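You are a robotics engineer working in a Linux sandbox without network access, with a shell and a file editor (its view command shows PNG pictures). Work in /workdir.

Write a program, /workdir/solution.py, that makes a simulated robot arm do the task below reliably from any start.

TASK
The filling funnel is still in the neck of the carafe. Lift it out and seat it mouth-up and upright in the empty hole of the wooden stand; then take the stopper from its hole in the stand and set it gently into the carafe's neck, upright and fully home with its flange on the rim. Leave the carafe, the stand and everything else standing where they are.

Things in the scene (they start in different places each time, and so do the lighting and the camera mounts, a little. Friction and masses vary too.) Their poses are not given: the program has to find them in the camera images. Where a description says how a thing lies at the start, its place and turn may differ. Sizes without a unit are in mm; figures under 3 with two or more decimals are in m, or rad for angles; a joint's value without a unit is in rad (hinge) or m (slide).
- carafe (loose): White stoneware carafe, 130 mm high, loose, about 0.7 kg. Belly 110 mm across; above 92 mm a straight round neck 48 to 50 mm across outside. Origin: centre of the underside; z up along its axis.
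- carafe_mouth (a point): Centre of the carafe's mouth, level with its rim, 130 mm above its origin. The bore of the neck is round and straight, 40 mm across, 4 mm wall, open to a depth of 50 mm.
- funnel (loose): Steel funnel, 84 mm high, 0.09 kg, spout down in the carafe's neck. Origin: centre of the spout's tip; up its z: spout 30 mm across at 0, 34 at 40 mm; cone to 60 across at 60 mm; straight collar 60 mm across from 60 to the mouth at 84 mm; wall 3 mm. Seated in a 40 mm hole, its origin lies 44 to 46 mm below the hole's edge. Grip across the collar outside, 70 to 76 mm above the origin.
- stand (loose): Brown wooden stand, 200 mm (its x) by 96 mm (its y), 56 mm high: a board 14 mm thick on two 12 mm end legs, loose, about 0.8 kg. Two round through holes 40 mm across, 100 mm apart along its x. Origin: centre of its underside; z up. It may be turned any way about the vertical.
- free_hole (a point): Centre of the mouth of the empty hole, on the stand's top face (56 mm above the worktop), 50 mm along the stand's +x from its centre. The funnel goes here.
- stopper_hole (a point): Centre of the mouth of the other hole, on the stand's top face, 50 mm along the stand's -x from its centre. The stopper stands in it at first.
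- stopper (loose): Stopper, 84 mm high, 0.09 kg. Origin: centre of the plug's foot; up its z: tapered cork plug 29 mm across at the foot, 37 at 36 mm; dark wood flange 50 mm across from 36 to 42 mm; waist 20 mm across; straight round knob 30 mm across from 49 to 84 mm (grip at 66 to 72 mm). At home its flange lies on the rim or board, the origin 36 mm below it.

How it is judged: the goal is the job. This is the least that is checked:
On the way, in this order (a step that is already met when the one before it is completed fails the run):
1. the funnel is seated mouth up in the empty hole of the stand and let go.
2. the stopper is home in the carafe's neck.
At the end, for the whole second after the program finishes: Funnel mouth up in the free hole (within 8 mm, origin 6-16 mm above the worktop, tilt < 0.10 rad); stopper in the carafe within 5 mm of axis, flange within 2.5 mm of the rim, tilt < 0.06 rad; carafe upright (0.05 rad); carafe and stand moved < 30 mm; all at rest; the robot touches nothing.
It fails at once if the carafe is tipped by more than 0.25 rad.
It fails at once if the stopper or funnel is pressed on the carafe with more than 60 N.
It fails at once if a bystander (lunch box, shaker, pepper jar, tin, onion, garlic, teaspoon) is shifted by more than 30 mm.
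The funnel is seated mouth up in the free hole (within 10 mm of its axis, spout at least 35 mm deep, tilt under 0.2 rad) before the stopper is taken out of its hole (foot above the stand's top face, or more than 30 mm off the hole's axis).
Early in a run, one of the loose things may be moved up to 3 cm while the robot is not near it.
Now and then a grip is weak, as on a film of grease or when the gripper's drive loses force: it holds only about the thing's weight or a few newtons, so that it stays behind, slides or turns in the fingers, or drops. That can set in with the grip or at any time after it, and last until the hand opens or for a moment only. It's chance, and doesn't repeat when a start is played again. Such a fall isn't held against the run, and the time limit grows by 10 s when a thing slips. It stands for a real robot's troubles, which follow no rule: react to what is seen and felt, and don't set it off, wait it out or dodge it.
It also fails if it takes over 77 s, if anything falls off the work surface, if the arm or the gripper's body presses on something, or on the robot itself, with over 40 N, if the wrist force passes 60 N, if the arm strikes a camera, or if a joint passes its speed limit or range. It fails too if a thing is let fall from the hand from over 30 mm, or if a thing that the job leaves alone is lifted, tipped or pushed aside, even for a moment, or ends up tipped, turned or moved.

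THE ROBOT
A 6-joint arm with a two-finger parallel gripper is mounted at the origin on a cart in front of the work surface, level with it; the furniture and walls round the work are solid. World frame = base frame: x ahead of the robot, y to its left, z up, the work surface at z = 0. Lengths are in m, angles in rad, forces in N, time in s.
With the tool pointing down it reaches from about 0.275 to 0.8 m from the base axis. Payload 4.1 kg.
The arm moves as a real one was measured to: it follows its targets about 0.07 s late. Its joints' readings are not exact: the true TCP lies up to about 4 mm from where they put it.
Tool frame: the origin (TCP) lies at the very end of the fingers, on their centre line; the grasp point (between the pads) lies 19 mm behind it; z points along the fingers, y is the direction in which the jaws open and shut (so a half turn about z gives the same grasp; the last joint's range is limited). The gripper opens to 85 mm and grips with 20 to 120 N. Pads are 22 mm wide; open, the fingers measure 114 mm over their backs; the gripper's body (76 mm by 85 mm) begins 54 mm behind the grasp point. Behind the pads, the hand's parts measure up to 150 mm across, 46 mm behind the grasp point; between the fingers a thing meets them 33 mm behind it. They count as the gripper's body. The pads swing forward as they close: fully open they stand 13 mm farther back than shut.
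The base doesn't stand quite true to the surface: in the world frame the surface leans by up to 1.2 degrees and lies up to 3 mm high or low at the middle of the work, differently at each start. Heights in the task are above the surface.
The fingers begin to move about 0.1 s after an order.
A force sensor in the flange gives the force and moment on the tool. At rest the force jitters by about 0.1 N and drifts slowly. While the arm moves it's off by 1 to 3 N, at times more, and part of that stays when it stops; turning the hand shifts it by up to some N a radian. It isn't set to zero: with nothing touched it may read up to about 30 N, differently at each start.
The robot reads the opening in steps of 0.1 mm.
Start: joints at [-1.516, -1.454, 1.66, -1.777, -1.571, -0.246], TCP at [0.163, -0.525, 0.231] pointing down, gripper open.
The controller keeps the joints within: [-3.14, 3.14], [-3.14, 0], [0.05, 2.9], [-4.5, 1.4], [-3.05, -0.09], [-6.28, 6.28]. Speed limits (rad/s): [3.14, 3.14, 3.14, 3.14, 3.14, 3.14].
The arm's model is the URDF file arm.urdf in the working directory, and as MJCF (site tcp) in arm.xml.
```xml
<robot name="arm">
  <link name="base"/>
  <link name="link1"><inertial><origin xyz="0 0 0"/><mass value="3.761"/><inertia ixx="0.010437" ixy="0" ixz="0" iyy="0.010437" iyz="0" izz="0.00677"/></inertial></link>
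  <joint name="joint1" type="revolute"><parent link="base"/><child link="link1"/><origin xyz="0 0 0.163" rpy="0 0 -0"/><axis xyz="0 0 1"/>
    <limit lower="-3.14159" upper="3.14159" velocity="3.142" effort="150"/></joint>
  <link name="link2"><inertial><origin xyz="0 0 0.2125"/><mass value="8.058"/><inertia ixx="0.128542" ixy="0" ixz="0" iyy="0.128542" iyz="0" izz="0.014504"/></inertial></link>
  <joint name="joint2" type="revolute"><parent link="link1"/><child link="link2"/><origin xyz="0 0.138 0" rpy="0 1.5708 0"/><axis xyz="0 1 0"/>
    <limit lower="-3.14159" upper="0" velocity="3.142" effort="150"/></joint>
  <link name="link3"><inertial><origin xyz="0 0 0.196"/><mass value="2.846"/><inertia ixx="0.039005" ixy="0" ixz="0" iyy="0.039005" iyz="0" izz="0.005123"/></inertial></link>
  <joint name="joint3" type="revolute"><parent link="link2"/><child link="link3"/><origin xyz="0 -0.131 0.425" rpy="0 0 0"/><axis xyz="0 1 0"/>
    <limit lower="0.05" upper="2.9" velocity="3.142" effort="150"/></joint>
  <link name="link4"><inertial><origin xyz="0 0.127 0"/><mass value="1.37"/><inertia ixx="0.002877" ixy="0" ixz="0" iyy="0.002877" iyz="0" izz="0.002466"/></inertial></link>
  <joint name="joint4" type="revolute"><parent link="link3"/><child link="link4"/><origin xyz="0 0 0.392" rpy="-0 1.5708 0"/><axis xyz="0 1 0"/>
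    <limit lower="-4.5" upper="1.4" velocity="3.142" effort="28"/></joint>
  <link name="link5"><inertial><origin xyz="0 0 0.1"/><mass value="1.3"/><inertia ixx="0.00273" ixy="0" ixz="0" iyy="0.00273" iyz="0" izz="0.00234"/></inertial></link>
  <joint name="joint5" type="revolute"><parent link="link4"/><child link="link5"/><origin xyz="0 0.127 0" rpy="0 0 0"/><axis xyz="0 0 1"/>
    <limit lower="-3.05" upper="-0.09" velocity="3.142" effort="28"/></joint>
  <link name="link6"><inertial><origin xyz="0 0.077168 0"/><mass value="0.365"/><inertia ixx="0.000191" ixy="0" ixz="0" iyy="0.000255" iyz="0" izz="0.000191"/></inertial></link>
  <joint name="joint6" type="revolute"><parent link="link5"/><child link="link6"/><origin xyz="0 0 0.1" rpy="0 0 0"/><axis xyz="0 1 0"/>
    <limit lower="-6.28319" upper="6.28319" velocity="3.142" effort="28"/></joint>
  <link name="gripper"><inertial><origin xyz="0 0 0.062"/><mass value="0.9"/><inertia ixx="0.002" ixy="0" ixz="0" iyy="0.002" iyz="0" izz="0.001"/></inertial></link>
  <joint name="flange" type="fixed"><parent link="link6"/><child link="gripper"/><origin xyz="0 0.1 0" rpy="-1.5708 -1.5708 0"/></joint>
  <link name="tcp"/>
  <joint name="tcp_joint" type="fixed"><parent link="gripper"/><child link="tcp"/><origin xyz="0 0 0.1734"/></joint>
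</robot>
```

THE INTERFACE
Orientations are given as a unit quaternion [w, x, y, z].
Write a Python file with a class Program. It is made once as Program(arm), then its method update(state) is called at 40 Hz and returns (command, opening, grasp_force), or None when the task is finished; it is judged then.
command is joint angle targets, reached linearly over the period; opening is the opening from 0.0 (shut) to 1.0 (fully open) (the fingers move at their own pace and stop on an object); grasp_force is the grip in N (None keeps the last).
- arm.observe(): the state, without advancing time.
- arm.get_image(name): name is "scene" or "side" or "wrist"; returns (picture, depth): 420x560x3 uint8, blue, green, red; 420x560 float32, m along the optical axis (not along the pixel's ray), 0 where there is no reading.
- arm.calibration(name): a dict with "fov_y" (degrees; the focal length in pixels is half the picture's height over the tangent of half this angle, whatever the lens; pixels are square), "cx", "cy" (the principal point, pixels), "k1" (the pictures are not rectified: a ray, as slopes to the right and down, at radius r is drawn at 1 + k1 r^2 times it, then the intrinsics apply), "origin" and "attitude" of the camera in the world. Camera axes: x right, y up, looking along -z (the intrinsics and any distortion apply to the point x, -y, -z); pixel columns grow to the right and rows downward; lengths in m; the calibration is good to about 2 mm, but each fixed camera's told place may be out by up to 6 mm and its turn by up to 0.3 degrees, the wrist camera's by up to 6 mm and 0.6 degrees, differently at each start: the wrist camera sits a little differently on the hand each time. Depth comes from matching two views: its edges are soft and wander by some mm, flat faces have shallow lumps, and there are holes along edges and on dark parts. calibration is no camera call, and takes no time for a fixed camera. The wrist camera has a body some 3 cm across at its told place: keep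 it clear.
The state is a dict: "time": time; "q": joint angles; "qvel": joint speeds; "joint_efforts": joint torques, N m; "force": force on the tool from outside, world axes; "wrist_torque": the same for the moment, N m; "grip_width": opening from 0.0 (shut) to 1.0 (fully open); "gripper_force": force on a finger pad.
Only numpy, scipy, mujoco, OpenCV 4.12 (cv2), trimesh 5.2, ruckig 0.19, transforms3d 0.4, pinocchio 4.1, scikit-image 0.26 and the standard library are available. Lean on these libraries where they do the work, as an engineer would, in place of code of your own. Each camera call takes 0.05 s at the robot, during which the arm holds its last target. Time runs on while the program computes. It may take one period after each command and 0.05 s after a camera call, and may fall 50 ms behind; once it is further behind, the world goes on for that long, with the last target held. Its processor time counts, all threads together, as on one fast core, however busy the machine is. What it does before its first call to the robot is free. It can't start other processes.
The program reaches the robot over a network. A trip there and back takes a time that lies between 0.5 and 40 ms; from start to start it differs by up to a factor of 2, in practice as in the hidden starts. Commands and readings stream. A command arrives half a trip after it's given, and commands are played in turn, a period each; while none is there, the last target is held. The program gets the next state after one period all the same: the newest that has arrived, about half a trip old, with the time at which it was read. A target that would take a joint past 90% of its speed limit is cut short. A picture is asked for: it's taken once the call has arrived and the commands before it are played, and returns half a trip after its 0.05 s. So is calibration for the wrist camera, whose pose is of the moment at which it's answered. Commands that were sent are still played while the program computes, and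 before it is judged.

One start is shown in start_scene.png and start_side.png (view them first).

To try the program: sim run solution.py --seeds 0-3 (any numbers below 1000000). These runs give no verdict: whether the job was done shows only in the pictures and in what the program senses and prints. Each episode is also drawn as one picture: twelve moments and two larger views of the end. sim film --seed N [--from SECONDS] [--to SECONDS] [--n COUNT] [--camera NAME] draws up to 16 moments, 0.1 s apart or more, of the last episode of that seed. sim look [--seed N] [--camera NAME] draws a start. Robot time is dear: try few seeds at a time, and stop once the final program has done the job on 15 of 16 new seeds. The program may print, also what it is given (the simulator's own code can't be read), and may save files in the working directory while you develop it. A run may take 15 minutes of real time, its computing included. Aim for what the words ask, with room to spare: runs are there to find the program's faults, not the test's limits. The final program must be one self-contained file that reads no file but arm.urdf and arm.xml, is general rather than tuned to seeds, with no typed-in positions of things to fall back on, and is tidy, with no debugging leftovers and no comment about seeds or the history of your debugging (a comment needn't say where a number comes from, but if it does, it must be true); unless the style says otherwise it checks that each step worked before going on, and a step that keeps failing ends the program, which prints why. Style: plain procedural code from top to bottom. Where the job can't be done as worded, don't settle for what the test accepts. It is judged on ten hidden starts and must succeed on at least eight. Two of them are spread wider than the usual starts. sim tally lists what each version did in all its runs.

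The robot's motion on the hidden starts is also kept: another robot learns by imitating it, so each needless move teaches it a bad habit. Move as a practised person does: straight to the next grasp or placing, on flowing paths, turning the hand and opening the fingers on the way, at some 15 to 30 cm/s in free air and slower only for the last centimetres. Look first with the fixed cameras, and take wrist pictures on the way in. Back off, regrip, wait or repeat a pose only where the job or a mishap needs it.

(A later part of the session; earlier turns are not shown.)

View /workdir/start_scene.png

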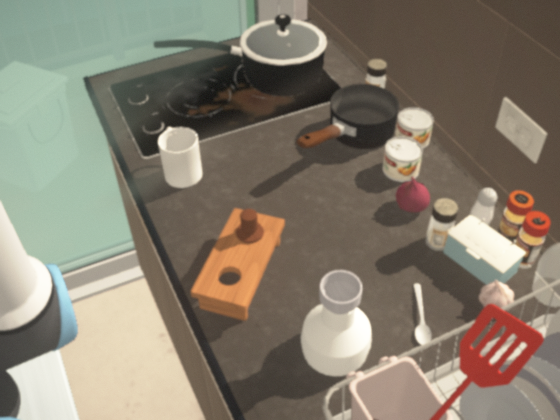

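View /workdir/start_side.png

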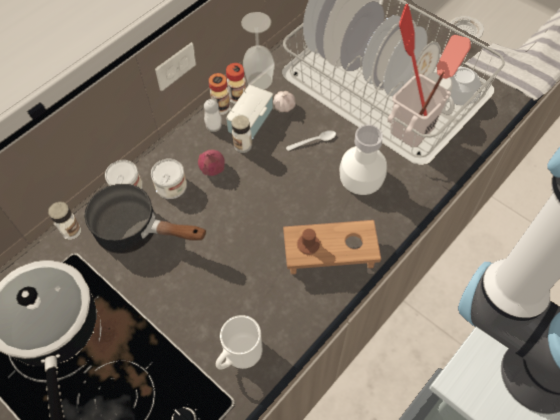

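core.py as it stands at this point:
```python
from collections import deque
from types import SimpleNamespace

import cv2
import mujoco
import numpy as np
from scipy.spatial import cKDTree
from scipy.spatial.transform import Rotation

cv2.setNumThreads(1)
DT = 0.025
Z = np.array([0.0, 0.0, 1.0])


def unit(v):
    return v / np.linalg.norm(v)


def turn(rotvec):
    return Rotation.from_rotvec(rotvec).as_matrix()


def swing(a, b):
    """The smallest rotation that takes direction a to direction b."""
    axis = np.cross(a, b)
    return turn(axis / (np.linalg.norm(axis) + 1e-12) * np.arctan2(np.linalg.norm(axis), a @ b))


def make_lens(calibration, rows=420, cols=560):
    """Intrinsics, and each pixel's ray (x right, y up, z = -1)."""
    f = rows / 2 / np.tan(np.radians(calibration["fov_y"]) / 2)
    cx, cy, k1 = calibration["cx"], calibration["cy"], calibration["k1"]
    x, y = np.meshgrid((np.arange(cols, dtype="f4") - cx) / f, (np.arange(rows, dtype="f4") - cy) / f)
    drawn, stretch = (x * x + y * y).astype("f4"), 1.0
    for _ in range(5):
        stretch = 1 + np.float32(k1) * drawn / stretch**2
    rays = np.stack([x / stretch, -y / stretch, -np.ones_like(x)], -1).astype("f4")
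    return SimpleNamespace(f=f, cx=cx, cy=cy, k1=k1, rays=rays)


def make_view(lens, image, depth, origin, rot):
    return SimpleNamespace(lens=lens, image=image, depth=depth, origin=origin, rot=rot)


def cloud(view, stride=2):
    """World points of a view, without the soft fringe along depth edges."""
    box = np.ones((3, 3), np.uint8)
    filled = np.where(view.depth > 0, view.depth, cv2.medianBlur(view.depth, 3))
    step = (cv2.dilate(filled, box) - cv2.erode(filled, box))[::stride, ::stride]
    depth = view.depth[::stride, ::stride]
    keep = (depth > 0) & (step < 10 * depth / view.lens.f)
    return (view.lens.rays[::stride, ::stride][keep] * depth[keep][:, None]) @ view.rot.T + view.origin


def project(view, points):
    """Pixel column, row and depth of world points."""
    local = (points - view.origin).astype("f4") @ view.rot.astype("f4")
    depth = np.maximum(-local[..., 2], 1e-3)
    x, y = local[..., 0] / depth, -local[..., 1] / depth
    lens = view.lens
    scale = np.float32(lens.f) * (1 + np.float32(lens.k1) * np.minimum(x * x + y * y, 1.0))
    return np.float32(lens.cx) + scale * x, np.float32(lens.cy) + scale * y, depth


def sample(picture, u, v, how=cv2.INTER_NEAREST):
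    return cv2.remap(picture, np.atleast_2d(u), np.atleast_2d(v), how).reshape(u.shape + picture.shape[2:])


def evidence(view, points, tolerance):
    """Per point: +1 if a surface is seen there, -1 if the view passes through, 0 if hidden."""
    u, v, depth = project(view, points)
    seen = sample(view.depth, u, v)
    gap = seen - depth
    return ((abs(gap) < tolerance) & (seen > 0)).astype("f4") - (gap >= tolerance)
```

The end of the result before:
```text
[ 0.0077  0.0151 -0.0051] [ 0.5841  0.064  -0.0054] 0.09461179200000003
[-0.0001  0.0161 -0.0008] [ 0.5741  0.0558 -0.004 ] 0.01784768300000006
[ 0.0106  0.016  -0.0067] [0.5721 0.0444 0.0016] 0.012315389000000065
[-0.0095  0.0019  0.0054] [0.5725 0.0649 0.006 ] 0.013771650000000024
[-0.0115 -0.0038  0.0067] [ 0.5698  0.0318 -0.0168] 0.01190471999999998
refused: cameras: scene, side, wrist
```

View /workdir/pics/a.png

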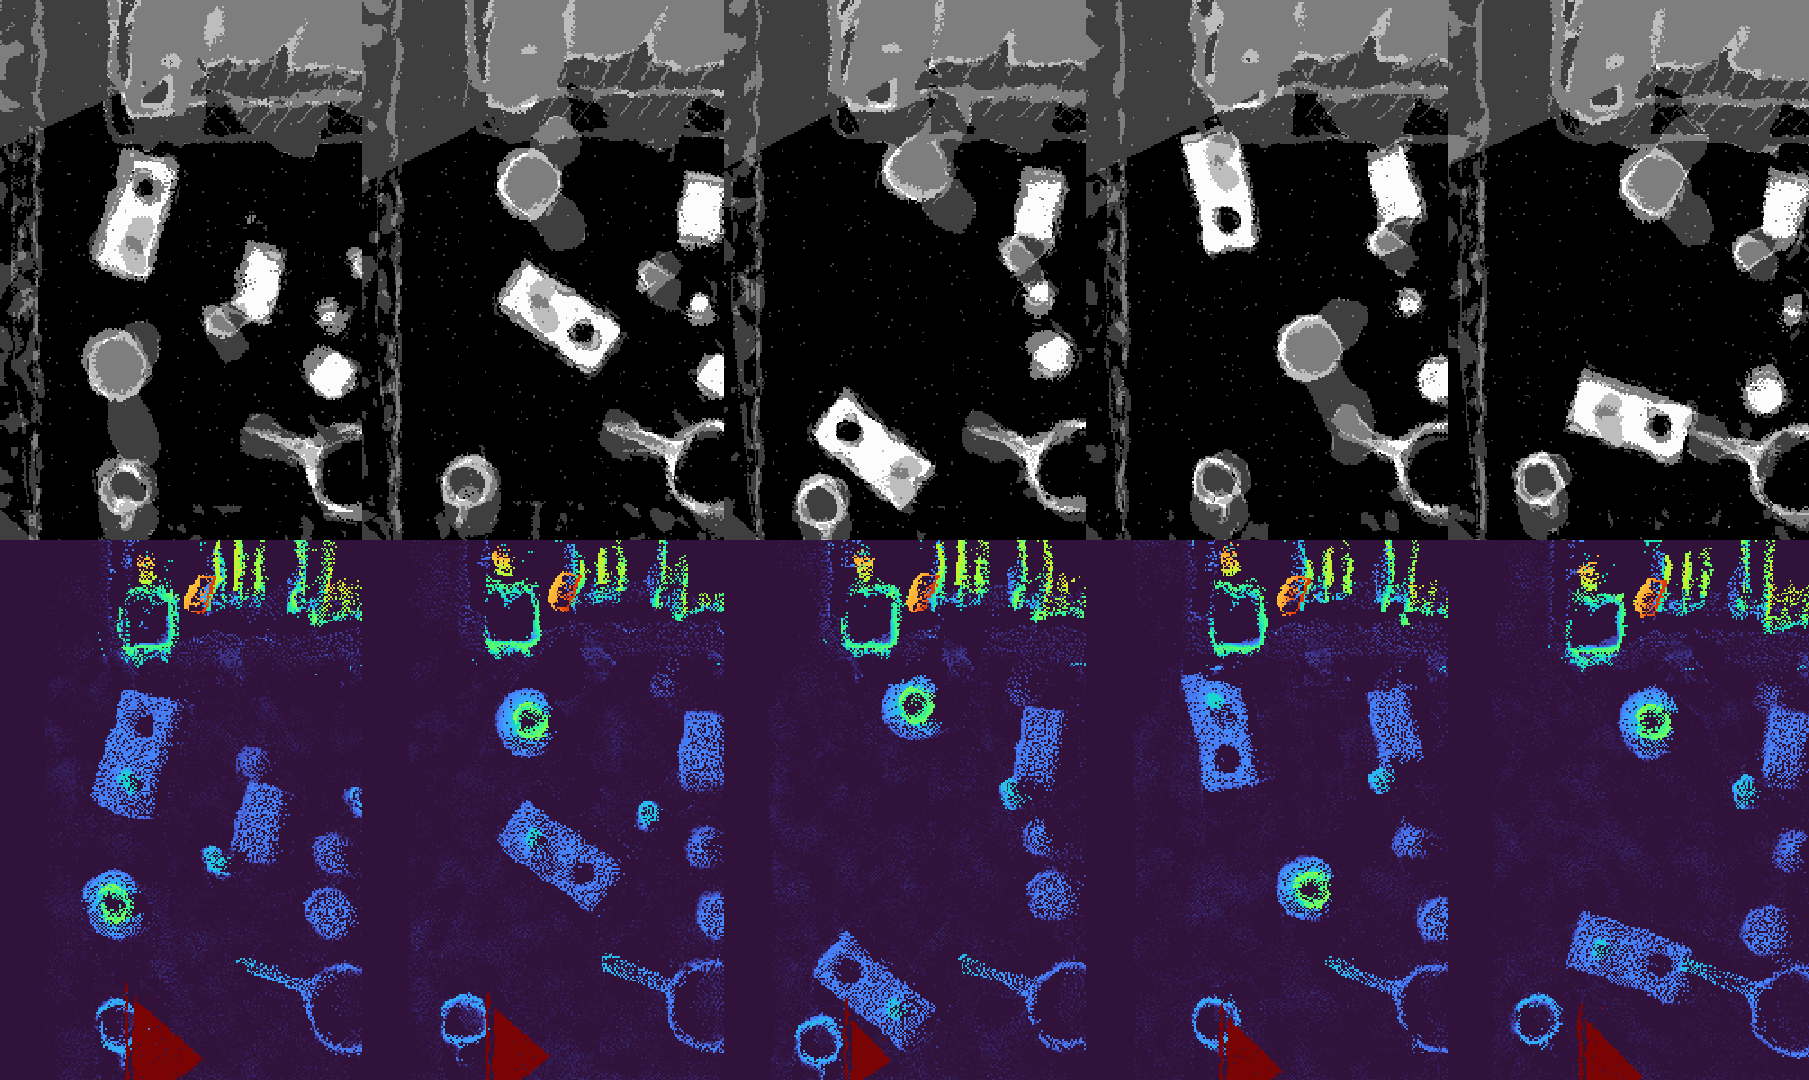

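```bash
cd /workdir; cat > probe1_tail.py <<'E'
import pickle,time
KERNEL=np.convolve(np.ones(8),np.ones(9));KERNEL/=KERNEL.sum()
M=mujoco.MjModel.from_xml_path('arm.xml');D=mujoco.MjData(M)
def fk(q):
    D.qpos[:]=q;mujoco.mj_kinematics(M,D);return D.site_xpos[0].copy(),D.site_xmat[0].reshape(3,3).copy()
def ik(p,R,q):
    J=np.zeros((6,6))
    for _ in range(5):
        a,B=fk(q);mujoco.mj_comPos(M,D);mujoco.mj_jacSite(M,D,J[:3],J[3:],0)
        q=q+np.linalg.solve(J,np.r_[p-a,Rotation.from_matrix(R@B.T).as_rotvec()])
    return q
def run(arm):
    st=yield
    log=[];pics=[]
    def pic(n,tag=''):
        a=arm.observe();im,dep=arm.get_image(n);b=arm.observe()
        pics.append(dict(name=n,tag=tag,image=im,depth=dep,before=a,after=b))
    cal={n:arm.calibration(n) for n in('scene','side','wrist')}
    pic('wrist','start')
    q=st['q'];p,R0=fk(q);trail=deque([np.r_[p,0]]*len(KERNEL),len(KERNEL));c=np.r_[p,0.]
    def tick():
        nonlocal q
        trail.append(c.copy());m=KERNEL@np.array(trail)
        q=ik(m[:3],turn(Z*m[3])@R0,q)
        s=yield q,1.0,25
        log.append((q,s))
    def go(t,v):
        nonlocal c
        t=np.array(t);a=c.copy();n=max(1,int(np.linalg.norm((t-a)[:3])/v/DT))
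        for i in range(n):
            c=a+(t-a)*(i+1)/n
            yield from tick()
    def wait(n):
        for i in range(n): yield from tick()
    F=(0.49,0.16);S=(0.54,-0.14);y=1.27
    yield from go([.4,-.15,.27,.8],.28)
    yield from go([F[0],F[1]-.06,.25,y],.28);pic('wrist','fast')
    yield from go([*F,.24,y],.15);pic('wrist','mid')
    yield from go([*F,.21,y],.10);pic('wrist','down')
    yield from go([*F,.19,y],.10)
    yield from wait(30);pic('wrist','still');pic('wrist','still2')
    yield from go([*F,.23,y],.15)
    yield from go([S[0],S[1]+.1,.22,y],.28);pic('wrist','sfast')
    yield from go([S[0],S[1]+.03,.19,y],.15);pic('wrist','smid')
    yield from go([*S,.16,y],.12);pic('wrist','sdown')
    yield from wait(30);pic('wrist','sstill');pic('scene');pic('side')
    pickle.dump(dict(cal=cal,log=log,pics=pics),open('/workdir/data/p1.pkl','wb'))
class Program:
    def __init__(s,arm):
        s.g=run(arm);next(s.g)
    def update(s,st):
        try: return s.g.send(st)
        except StopIteration: return None
E
cat core.py probe1_tail.py > probe1.py; sim run probe1.py --seeds 2-2; ls pics; python - <<'E'
import pickle,cv2,numpy as np
d=pickle.load(open('data/p1.pkl','rb'))
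rows=[]
for p in d['pics']: print(p['tag'],p['before']['time'],p['after']['time'])
P=[d['pics'][i] for i in (1,3,4,6,7,9)]
a=[p['image'] for p in P]
b=[]
for p in P:
    z=cv2.applyColorMap(np.clip((p['depth']-.1)/.3*255,0,255).astype('u1'),cv2.COLORMAP_TURBO); z[p['depth']==0]=0;b.append(z)
cv2.imwrite('pics/a.png',np.vstack([np.hstack(x) for x in (a[:3],b[:3],a[3:],b[3:])]))
E
```

View /workdir/pics/a.png

```text
seed 2: ran (8.64 s)
  peaks (forces smoothed over 0.04 s; joint_speed as a share of its limit): {'wrist_N': 3.55, 'joint_speed': 0.22}
seed 2 drawn, picture: /workdir/pics/film_6_2.png
1 run
a.png
b.png
film_6_2.png
look_1.png
look_2.png
look_3.png
look_4.png
look_5.png
look_6.png
look_7.png
look_8.png
look_9.png
tile.png
start 0.0 0.0583
fast 2.5833 2.6333
mid 3.0333 3.0833
down 3.3583 3.4167
still 4.3417 4.3917
still2 4.3917 4.45
sfast 5.425 5.475
smid 5.975 6.025
sdown 6.375 6.4333
sstill 7.1833 7.2333
 7.2333 7.2833
 7.2833 7.3417
```

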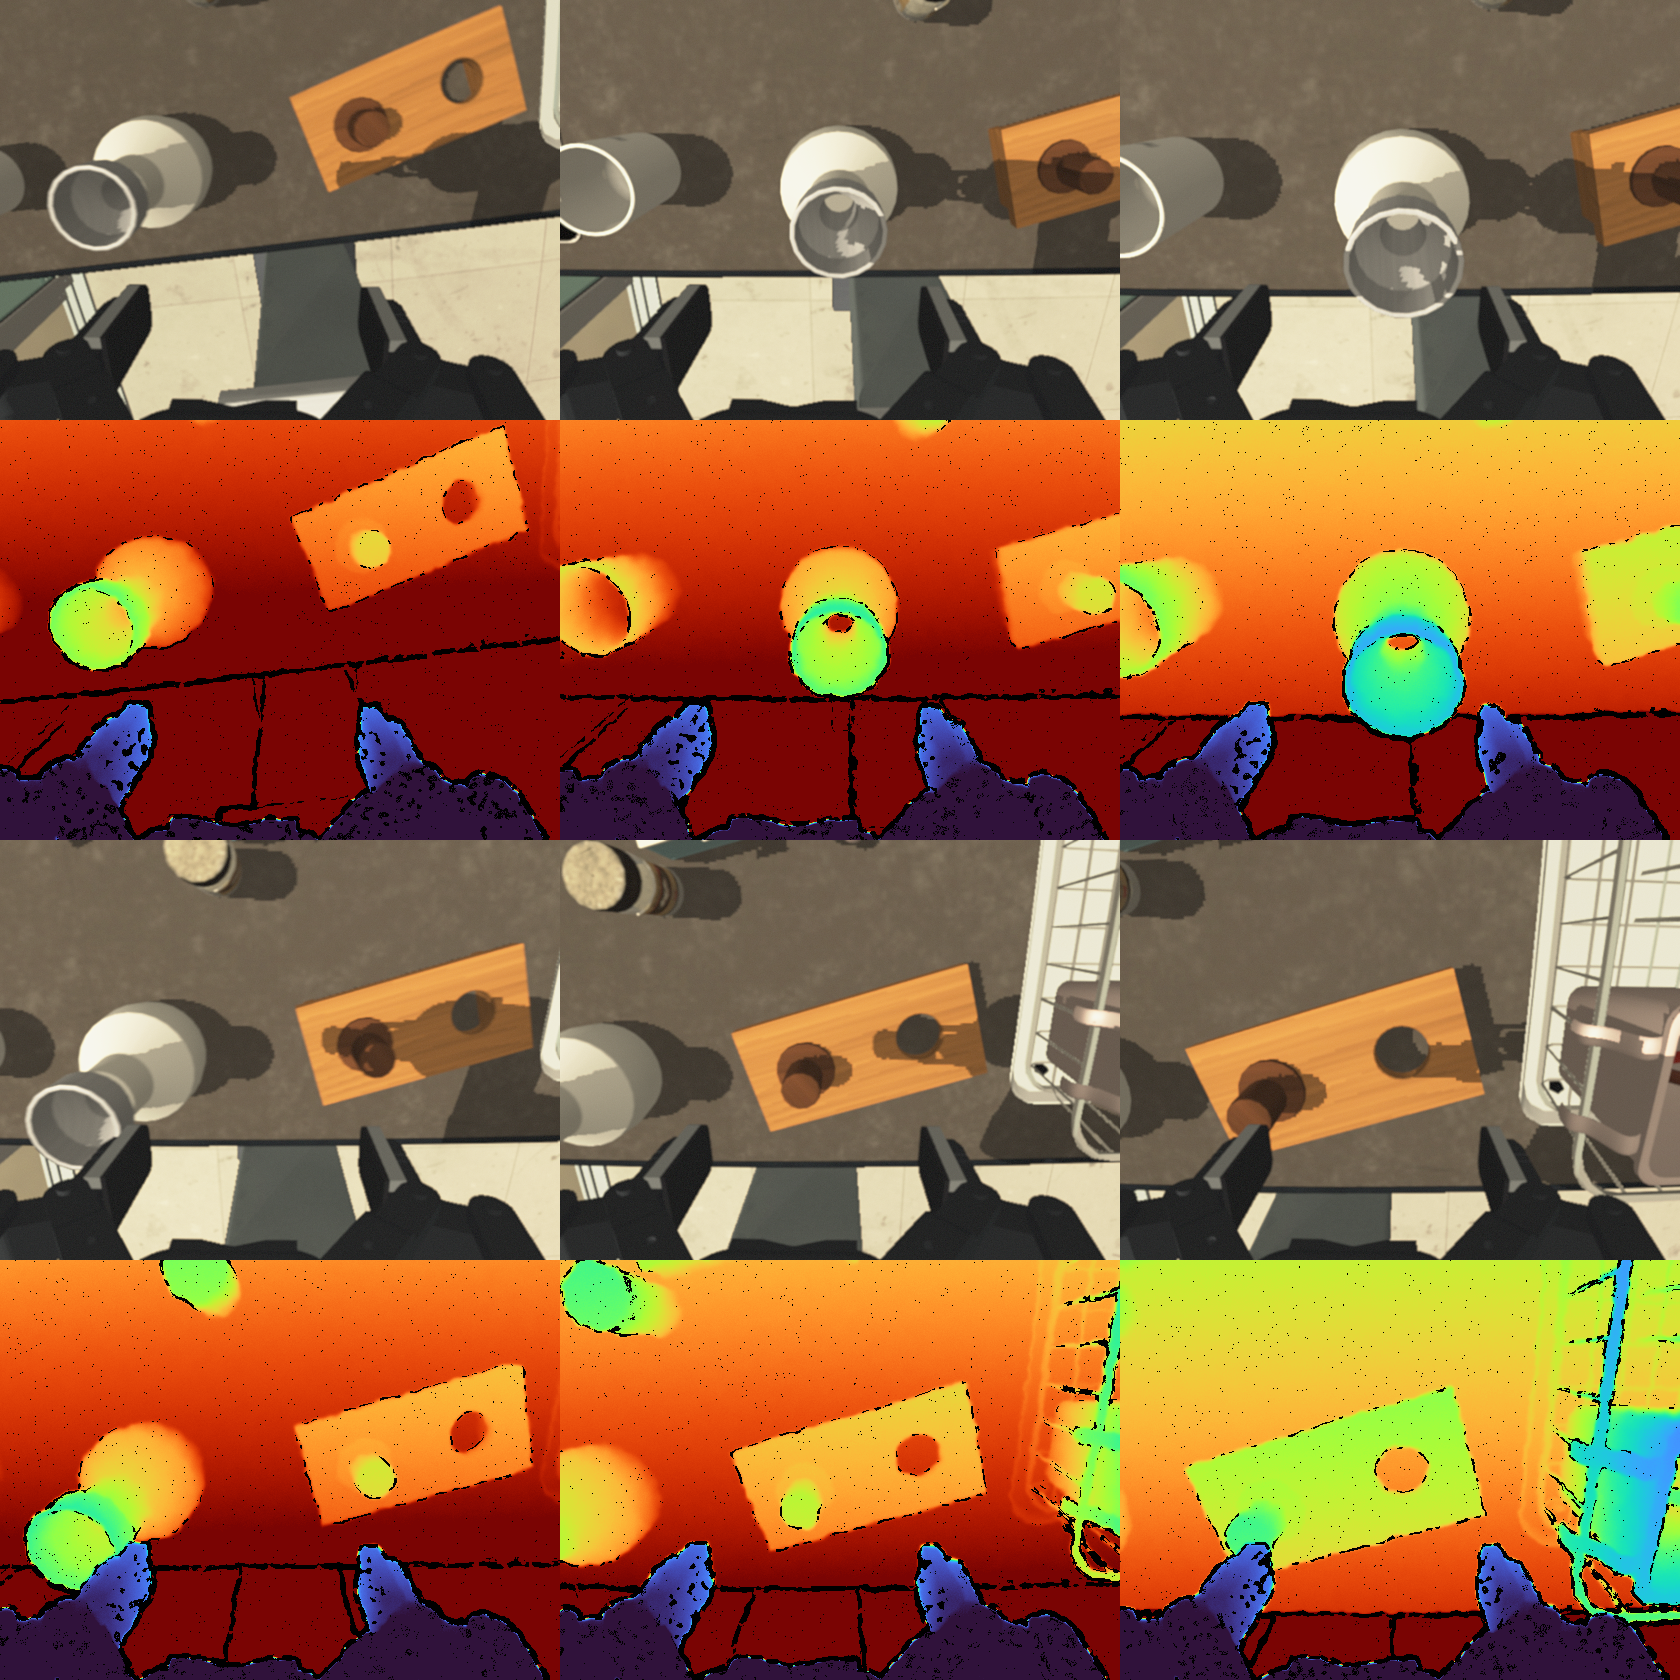

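```bash
cd /workdir; cat > fit.py <<'E'
from core import *
def make_shape(outline_mm):
    corners=np.array(outline_mm,float)/1000
    start,along=corners[:-1],np.diff(corners,axis=0)
    length=np.linalg.norm(along,axis=1);along=along/length[:,None]
    return SimpleNamespace(start=start,along=along,length=length,normal=along[:,::-1]*[1,-1],radius=corners[:,0].max(),top=corners[:,1].max())
FUNNEL=make_shape([(12,0),(15,0),(17,40),(30,60),(30,84),(27,84),(27,60),(14,40),(12,0)])
STOPPER=make_shape([(0,0),(14.5,0),(18.5,36),(25,36),(25,42),(10,42),(10,49),(15,49),(15,84),(0,84)])
def residuals(shape,pos,axis,points,eye):
    rel=points-pos; z=rel@axis; out=rel-z[:,None]*axis; r=np.linalg.norm(out,axis=1)+1e-9; out/=r[:,None]
    sight=eye-points
    facing=np.c_[(sight*out).sum(1),sight@axis]@shape.normal.T>0
    dr,dz=r[:,None]-shape.start[:,0],z[:,None]-shape.start[:,1]
    t=dr*shape.along[:,0]+dz*shape.along[:,1]
    off=dr*shape.normal[:,0]+dz*shape.normal[:,1]
    dist=np.where(facing,np.hypot(off,t-np.clip(t,0,shape.length)),1.0)
    k=dist.argmin(1);i=np.arange(len(k))
    normal=shape.normal[k,:1]*out+shape.normal[k,1:]*axis
    return off[i,k],dist[i,k],normal
def refine(shape,pos,axis,points,eye,lean=True,scales=(.008,.006,.004,.003,.002,.0015,.0012,.0012,.0012,.0012)):
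    for s in scales:
        off,dist,normal=residuals(shape,pos,axis,points,eye)
        w=1/(1+(dist/s)**2)**2
        mid=pos+axis*shape.top*.7
        J=np.c_[normal,np.cross(points-mid,normal)*lean]
        step=np.linalg.solve(J.T@(J*w[:,None])+np.diag([1,1,1,1e-3,1e-3,1e-3]),J.T@(w*off))
        axis=turn(step[3:])@axis; pos=mid+step[:3]-axis*shape.top*.7
    return pos,axis,(dist<.0015).sum(),np.median(dist)
def pad_offset(P):
    # P: tool frame points
    shift=np.zeros(3)
    P=P[(P[:,2]>-.06)&(P[:,2]<-.015)&(abs(P[:,1])<.06)]
    def mode(v,w=.0006):
        v=np.sort(v);n=np.searchsorted(v,v+2*w)-np.arange(len(v));i=n.argmax();return v[i:i+n[i]].mean()
    mid=P[P[:,2]>-.042]
    L,Rr=mode(mid[mid[:,1]>0,1]),mode(mid[mid[:,1]<0,1])
    y=(L+Rr)/2
    xs=[mode(mid[(s*(mid[:,1]-y)>(L-Rr)/2+.001)&(s*(mid[:,1]-y)<(L-Rr)/2+.006),0]) for s in(1,-1)]
    x=np.mean(xs)
    zs=[]
    for s in (1,-1):
        k=(s*(P[:,1]-y)>(L-Rr)/2+.001)&(s*(P[:,1]-y)<(L-Rr)/2+.005)&(P[:,0]<x-.001)&(P[:,0]>x-.006)&(P[:,2]<-.042)
        zs.append(mode(P[k,2]));
    return x,y,np.mean(zs),L-Rr,xs[0]-xs[1],zs[0]-zs[1],k.sum()
M=mujoco.MjModel.from_xml_path('arm.xml');D=mujoco.MjData(M)
def fk(q):
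    D.qpos[:]=q;mujoco.mj_kinematics(M,D);return D.site_xpos[0].copy(),D.site_xmat[0].reshape(3,3).copy()
E
cat > t2.py <<'E'
from fit import *
import pickle,glob,time
np.set_printoptions(precision=2,suppress=True,linewidth=170)
for f in sorted(glob.glob('data/p0_*')):
    d=pickle.load(open(f,'rb'));im,dep,c=d['wrist'];p,R=fk(d['st']['q'])
    Rc=Rotation.from_quat(c['attitude'],scalar_first=True).as_matrix()
    mp,mR=R.T@(c['origin']-p),R.T@Rc;lens=make_lens(c)
    print(np.array(pad_offset(cloud(make_view(lens,im,dep,mp,mR),1)))*1000)
d=pickle.load(open('data/p1.pkl','rb'))
plot=np.full((900,1400,3),255,'u1')
for pc in d['pics'][:10]:
    o=np.array(pad_offset(cloud(make_view(lens,pc['image'],pc['depth'],mp,mR),1)))
    if pc['tag']=='start': sh=np.array([.011,0,-.0505])-o[:3]
    print(pc['tag'],o*1000,'moved',(fk(pc['after']['q'])[0]-fk(pc['before']['q'])[0])*1000)
    if pc['tag']=='start': continue
    for w in('before','after'):
        p,R=fk(pc[w]['q']);v=make_view(lens,pc['image'],pc['depth'],p+R@(mp+sh),R@mR)
        P=cloud(v,1)
        s=''
        for shape,pos,zmin in((FUNNEL,np.array([.494,.16,.085]),.133),(STOPPER,np.array([.512,-.045,.02]),.058)):
            Q=P[(np.linalg.norm(P[:,:2]-pos[:2],axis=1)<.045)&(P[:,2]>zmin)&(P[:,2]<pos[2]+.095)]
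            if len(Q)>100:
                t=time.process_time()
                a,ax,n,md=refine(shape,pos,Z,Q[::max(1,len(Q)//1500)],v.origin)
                s+=f' {(a+ax*.07)*1000} {ax[:2]*100} {n} {md*1000:.2f} |'
                if pc['tag'] in('still','sdown') and w=='after' and (shape is FUNNEL)==(pc['tag']=='still'):
                    Q=P[(np.linalg.norm(P[:,:2]-pos[:2],axis=1)<.07)]-a;z=Q@ax;r=np.linalg.norm(Q-z[:,None]*ax,axis=1);o=50 if shape is FUNNEL else 700
                    plot[np.clip((480-z*5000).astype(int),0,899),(o+r*5000).astype(int)]=0
                    for st,al,l in zip(shape.start,shape.along,shape.length):
                        e=st+al*l;cv2.line(plot,(int(o+st[0]*5000),int(480-st[1]*5000)),(int(o+e[0]*5000),int(480-e[1]*5000)),(0,0,255))
        print('    ',w,s)
plot[30::50]=np.minimum(plot[30::50],200);plot[:,::50]=np.minimum(plot[:,::50],200)
cv2.imwrite('pics/a.png',plot)
for q,s in d['log'][::6]: print(round(s['time'],2),(fk(q)[0]-fk(s['q'])[0])*1000,s['force'])
E
python t2.py
```

View /workdir/pics/a.png

View /workdir/pics/film_6_2.png

```text
[     7.51      3.5     -51.63     87.7      -0.5      -0.42 176000.  ]
[    15.12      2.69    -48.32     86.29     -0.44     -0.17 111000.  ]
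Traceback (most recent call last):
  File "/workdir/t2.py", line 8, in <module>
    print(np.array(pad_offset(cloud(make_view(lens,im,dep,mp,mR),1)))*1000)
                   ~~~~~~~~~~^^^^^^^^^^^^^^^^^^^^^^^^^^^^^^^^^^^^^^^
  File "/workdir/fit.py", line 43, in pad_offset
    zs.append(mode(P[k,2]));
              ~~~~^^^^^^^^
  File "/workdir/fit.py", line 34, in mode
    v=np.sort(v);n=np.searchsorted(v,v+2*w)-np.arange(len(v));i=n.argmax();return v[i:i+n[i]].mean()
                                                                ~~~~~~~~^^
ValueError: attempt to get argmax of an empty sequence
```

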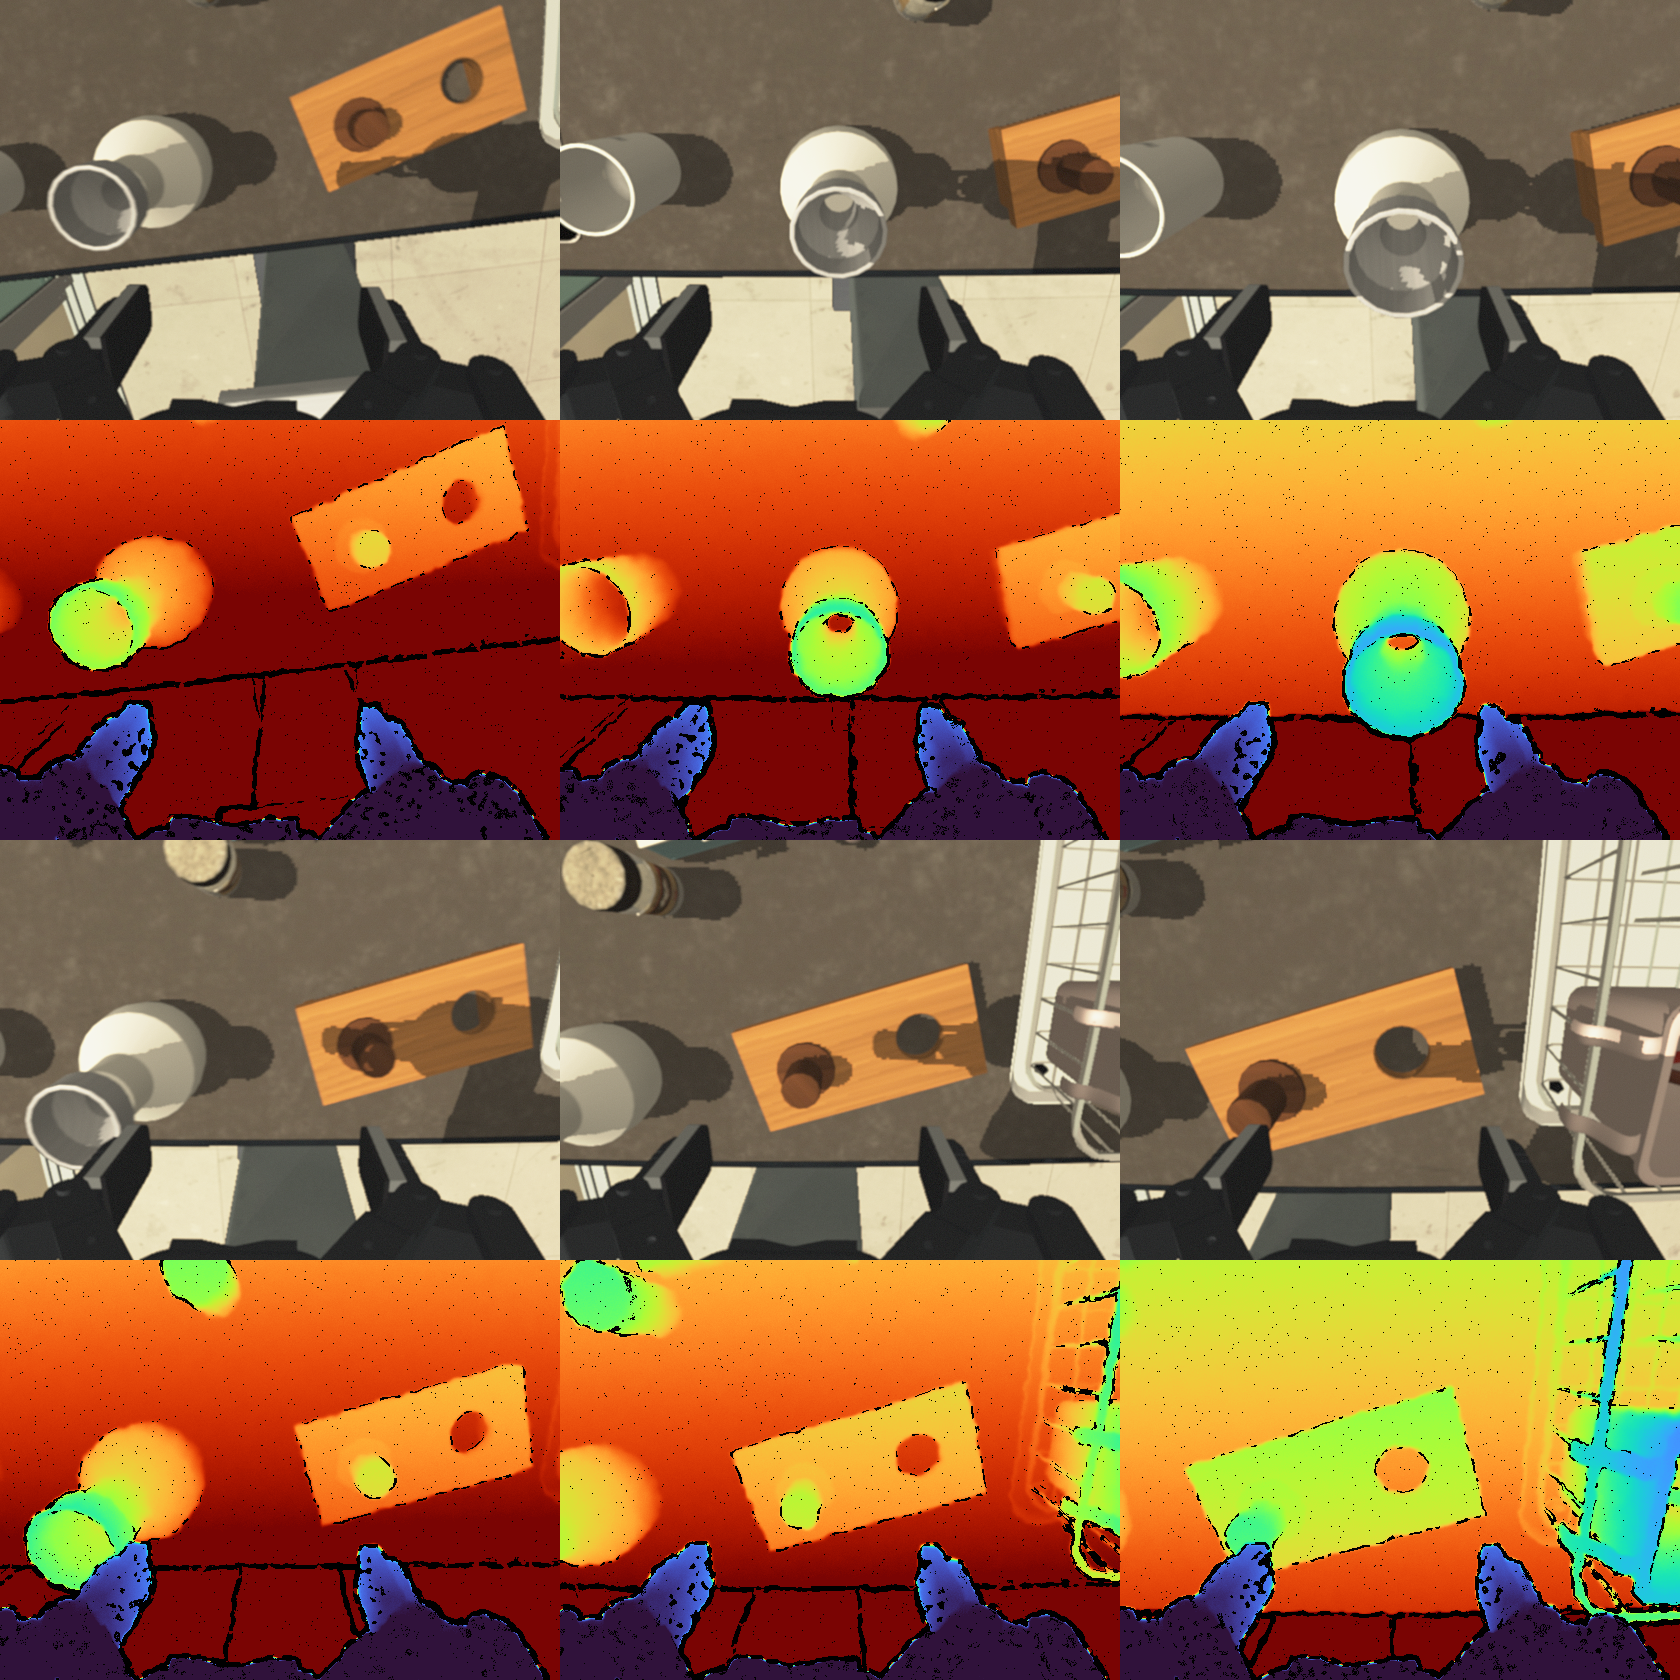

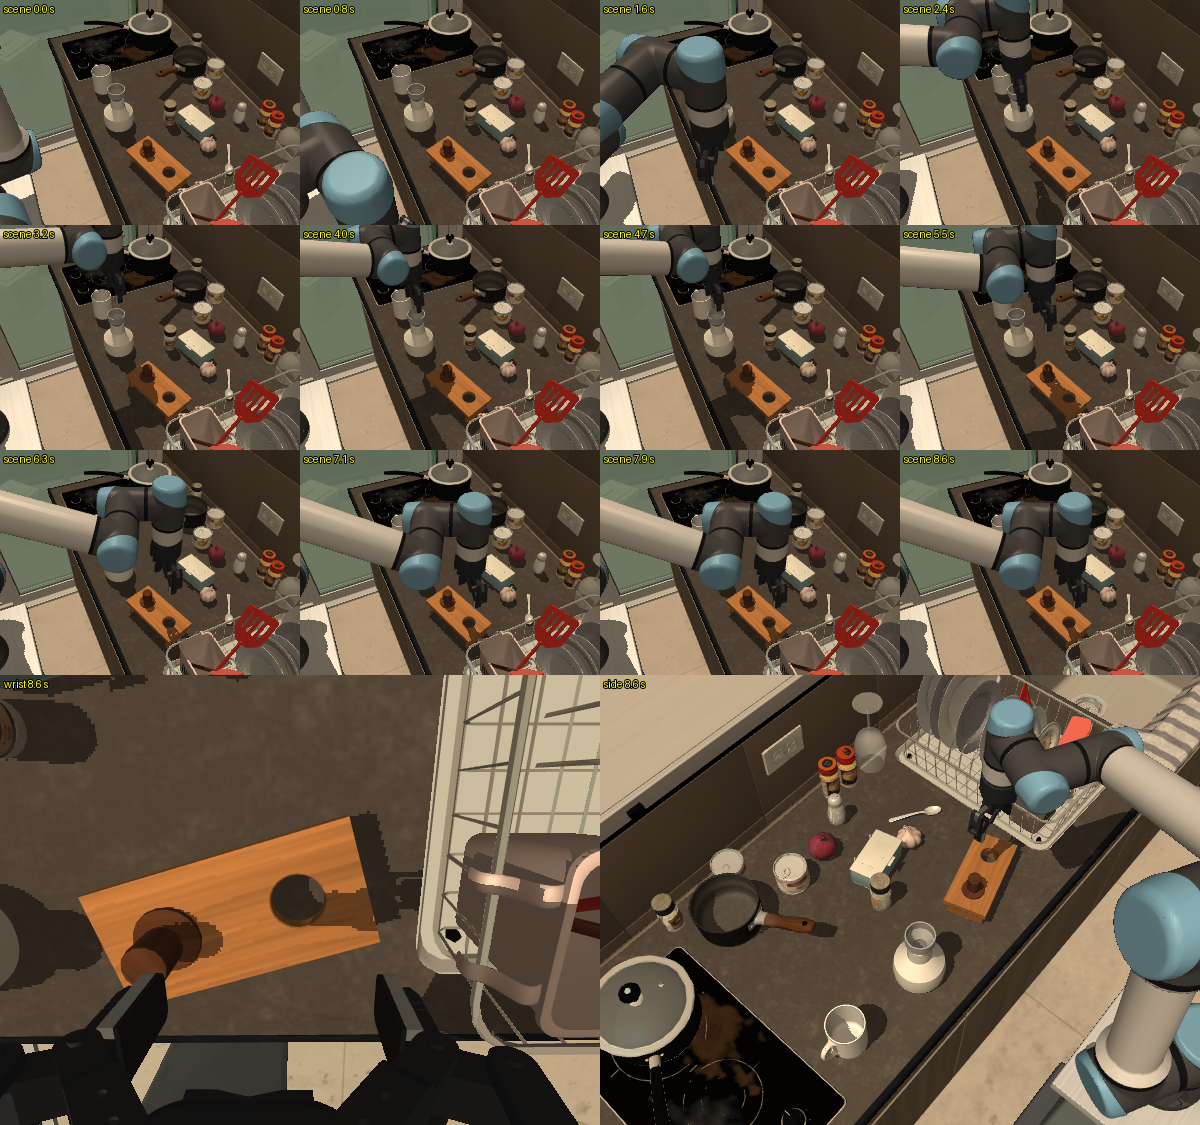

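```bash
cd /workdir; python - <<'E'
s=open('core.py').read()
s=s.replace("def cloud(view, stride=2):","def cloud(view, stride=2, steepest=10):").replace("step < 10 *","step < steepest *")
open('core.py','w').write(s)
s=open('t2.py').read()
s=s.replace("mp,mR),1)","mp,mR),1,30)")
open('t2.py','w').write(s)
E
python t2.py
```

View /workdir/pics/a.png

```text
[     7.45      2.      -51.54     84.83     -0.44     -0.25 223000.  ]
[    15.09      2.6     -48.43     86.07     -0.37      0.02 152000.  ]
[    11.08     -0.53    -52.88     85.41      0.57     -0.39 225000.  ]
[    11.06      3.      -55.48     85.86      0.37      0.03 174000.  ]
[    11.32      3.7     -53.14     85.46      0.13     -0.33 133000.  ]
start [     7.41      1.93    -51.46     84.66     -0.28     -0.36 163000.  ] moved [ 0.   -0.    0.01]
fast [     7.39      1.97    -51.42     84.84     -0.07     -0.78 238000.  ] moved [ 4.   11.35 -0.93]
     before  [491.65 147.58 159.3 ] [2.15 0.15] 1953 0.66 | [511.71 -43.86  90.51] [-0.28  1.13] 1179 1.84 |
     after  [493.27 159.44 158.36] [1.79 0.36] 1928 0.66 | [518.36 -43.42  89.44] [-0.89 -3.4 ] 1678 0.62 |
mid [     7.52      1.96    -51.44     84.59     -0.16     -0.48 210000.  ] moved [ 0.02  6.59 -1.06]
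     before  [491.99 147.76 159.01] [-0.26  0.9 ] 1653 0.47 | [510.55 -48.07  90.77] [-2.84 -0.41] 841 1.60 |
     after  [491.97 154.37 157.88] [-0.97  1.37] 1608 0.47 | [513.27 -47.97  89.76] [-1.17 -1.09] 2167 0.57 |
down [     7.49      1.92    -51.34     84.76     -0.32     -0.6  174000.  ] moved [-0.19  2.24 -4.01]
     before  [491.69 147.55 159.62] [-2.52 -2.44] 1934 0.41 | [510.78 -44.41  91.14] [-2.78  3.  ] 512 3.87 |
     after  [491.51 149.77 155.59] [-3.77 -2.19] 1719 0.40 | [513.38 -52.82  87.5 ] [-0.63 -1.93] 2309 0.56 |
still [     7.45      2.06    -51.56     84.83     -0.36     -0.48 215000.  ] moved [ 0.01 -0.    0.01]
     before  [492.29 148.19 158.32] [ 1.43 -5.43] 1555 0.44 | [514.14 -53.83  90.92] [0.01 0.47] 1165 0.83 |
     after  [492.27 148.2  158.37] [ 1.63 -5.48] 1553 0.43 | [514.2  -53.86  90.92] [0.05 0.29] 1165 0.82 |
still2 [     7.46      2.      -51.48     84.61     -0.33     -0.52 223000.  ] moved [-0.01  0.02 -0.01]
     before  [492.3  148.13 158.21] [ 0.46 -2.28] 1569 0.41 | [513.69 -53.83  90.79] [-1.01  0.01] 1110 0.86 |
     after  [492.28 148.15 158.2 ] [ 0.46 -2.29] 1569 0.41 | [513.76 -53.79  90.82] [-1.1   0.17] 1118 0.86 |
sfast [     7.4       1.91    -51.34     84.67     -0.17     -0.23 208000.  ] moved [  2.97 -12.01  -0.63]
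     before  [491.61 146.68 158.81] [1.25 0.13] 1570 0.56 | [512.89 -55.14  90.19] [-2.06 -2.57] 2035 0.71 |
     after  [494.8  133.81 157.67] [-21.02 -63.48] 1345 0.92 | [512.55 -57.47  89.5 ] [-3.96  0.69] 1216 1.30 |
smid [     7.4       2.11    -51.3      84.73     -0.27     -0.42 225000.  ] moved [-0.11 -6.02 -2.63]
     before  [512.7  -54.63  89.71] [-2.05 -0.64] 2150 0.53 |
     after  [512.81 -59.64  87.16] [-1.8  -0.32] 1967 0.52 |
sdown [     7.5       2.      -51.57     84.6      -0.27     -0.51 179000.  ] moved [-0.13 -4.29 -4.  ]
     before  [512.66 -55.1   89.35] [-1.12 -0.28] 2757 0.51 |
     after  [512.6  -58.79  85.42] [-3.96  2.11] 1734 0.54 |
sstill [     7.33      1.95    -51.53     84.56     -0.29     -0.45 194000.  ] moved [0.01 0.   0.  ]
     before  [512.79 -55.82  89.3 ] [-0.6  -0.63] 1587 0.50 |
     after  [512.8  -55.82  89.3 ] [-0.6  -0.63] 1587 0.50 |
0.08 [0.05 0.09 0.01] [ -0.46  -5.25 -21.33]
0.23 [2.74 4.21 0.59] [ -1.04  -6.92 -21.42]
0.38 [ 7.71 12.04  1.47] [ -1.5   -6.98 -22.71]
0.53 [ 8.84 14.03  1.51] [ -0.19  -6.19 -20.79]
0.68 [ 8.75 13.98  1.4 ] [  0.3   -5.14 -20.33]
0.83 [ 8.74 13.97  1.39] [ -1.16  -6.53 -20.37]
0.98 [ 8.74 13.98  1.4 ] [ -0.96  -5.04 -19.35]
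1.13 [ 8.74 13.99  1.4 ] [ -0.27  -7.   -19.79]
1.28 [ 8.72 14.02  1.35] [ -0.73  -7.34 -21.37]
1.43 [ 8.74 14.01  1.41] [ -0.    -5.9  -22.95]
1.58 [ 8.74 14.    1.39] [ -0.89  -3.46 -21.34]
1.73 [ 8.44 14.16  1.17] [ -0.92  -4.73 -21.8 ]
1.88 [ 6.7  14.93 -0.26] [ -0.21  -4.68 -19.56]
2.03 [ 5.51 15.44 -1.2 ] [ -0.47  -3.69 -21.56]
2.18 [ 5.47 15.44 -1.27] [ -0.03  -1.66 -21.29]
2.33 [ 5.48 15.45 -1.27] [  0.16  -3.87 -22.17]
2.48 [ 5.48 15.46 -1.29] [ -0.91  -4.37 -21.25]
2.68 [ 4.14 11.42 -0.86] [ -3.09  -7.67 -20.75]
2.83 [ 3.27 12.9  -1.38] [ -2.05  -2.6  -23.03]
2.98 [ 0.46  9.34 -1.37] [ -0.09  -4.02 -21.43]
3.18 [-0.06  7.64 -1.85] [ -0.27  -5.29 -20.12]
3.33 [-0.03  3.41 -4.51] [  0.08  -4.07 -20.51]
3.54 [-0.16  0.1  -6.5 ] [  0.36  -3.28 -20.17]
3.69 [ 0.   -0.02 -6.  ] [ -0.81  -4.4  -20.33]
3.84 [ 0.12  0.01 -2.46] [ -1.45  -3.14 -20.43]
3.99 [ 0.07  0.02 -0.01] [ -0.53  -3.66 -20.99]
4.14 [-0.    0.    0.01] [ -0.58  -4.05 -20.47]
4.29 [-0.01 -0.   -0.01] [ -0.45  -3.89 -20.65]
4.55 [0.06 0.01 0.91] [ -0.41  -3.85 -20.45]
4.7 [0.17 0.03 5.92] [ -0.27  -4.79 -21.53]
4.85 [ 0.9  -3.55  7.04] [ -0.68  -2.22 -21.84]
5.0 [  3.03 -12.93   1.09] [ -2.1   -2.13 -23.63]
5.15 [  3.93 -16.32  -0.96] [ -1.72  -4.47 -21.71]
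5.3 [  3.97 -16.22  -0.8 ] [ -1.54  -2.9  -22.34]
5.5 [ 2.03 -8.02 -0.34] [ -2.13  -4.23 -21.63]
5.65 [  2.74 -13.91  -1.72] [ -0.9   -3.23 -21.62]
5.8 [ 0.5  -9.22 -3.12] [ -0.42  -4.   -21.21]
5.95 [-0.03 -8.14 -3.51] [ -0.85  -3.47 -22.05]
6.15 [-0.1  -7.67 -3.79] [ -0.68  -2.12 -21.12]
6.3 [-0.01 -5.95 -4.56] [  0.58  -4.81 -21.2 ]
6.51 [-0.06 -4.19 -4.29] [ -1.27  -3.6  -19.58]
6.66 [ 0.01 -2.47 -2.54] [ -1.36  -4.79 -22.1 ]
6.81 [ 0.09 -0.2  -0.1 ] [  0.52  -3.92 -20.95]
6.96 [0.02 0.02 0.03] [ -0.14  -3.27 -20.84]
7.11 [-0.    0.   -0.01] [ -0.3   -3.56 -20.74]
```

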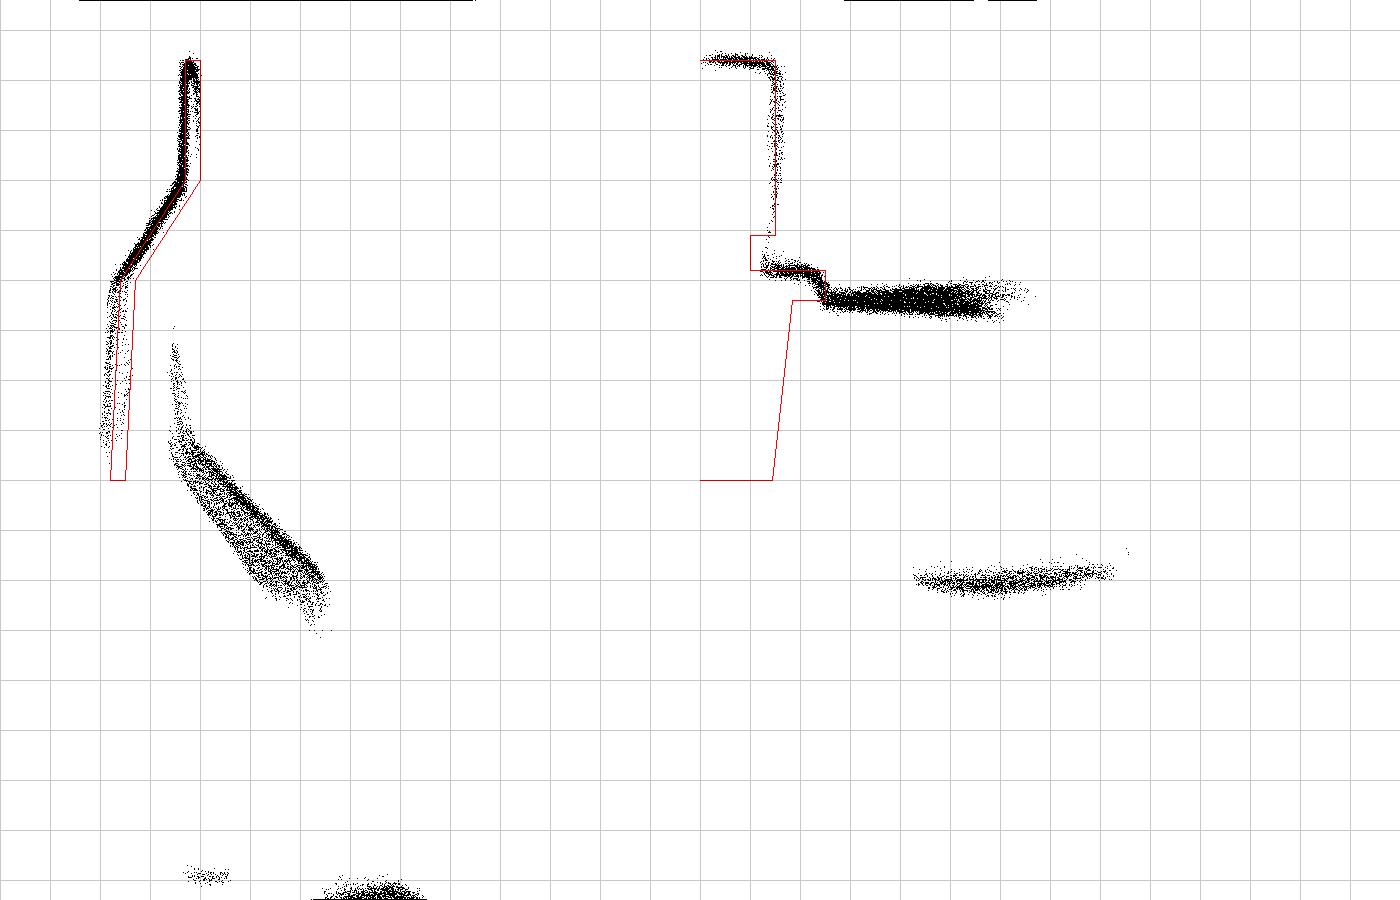

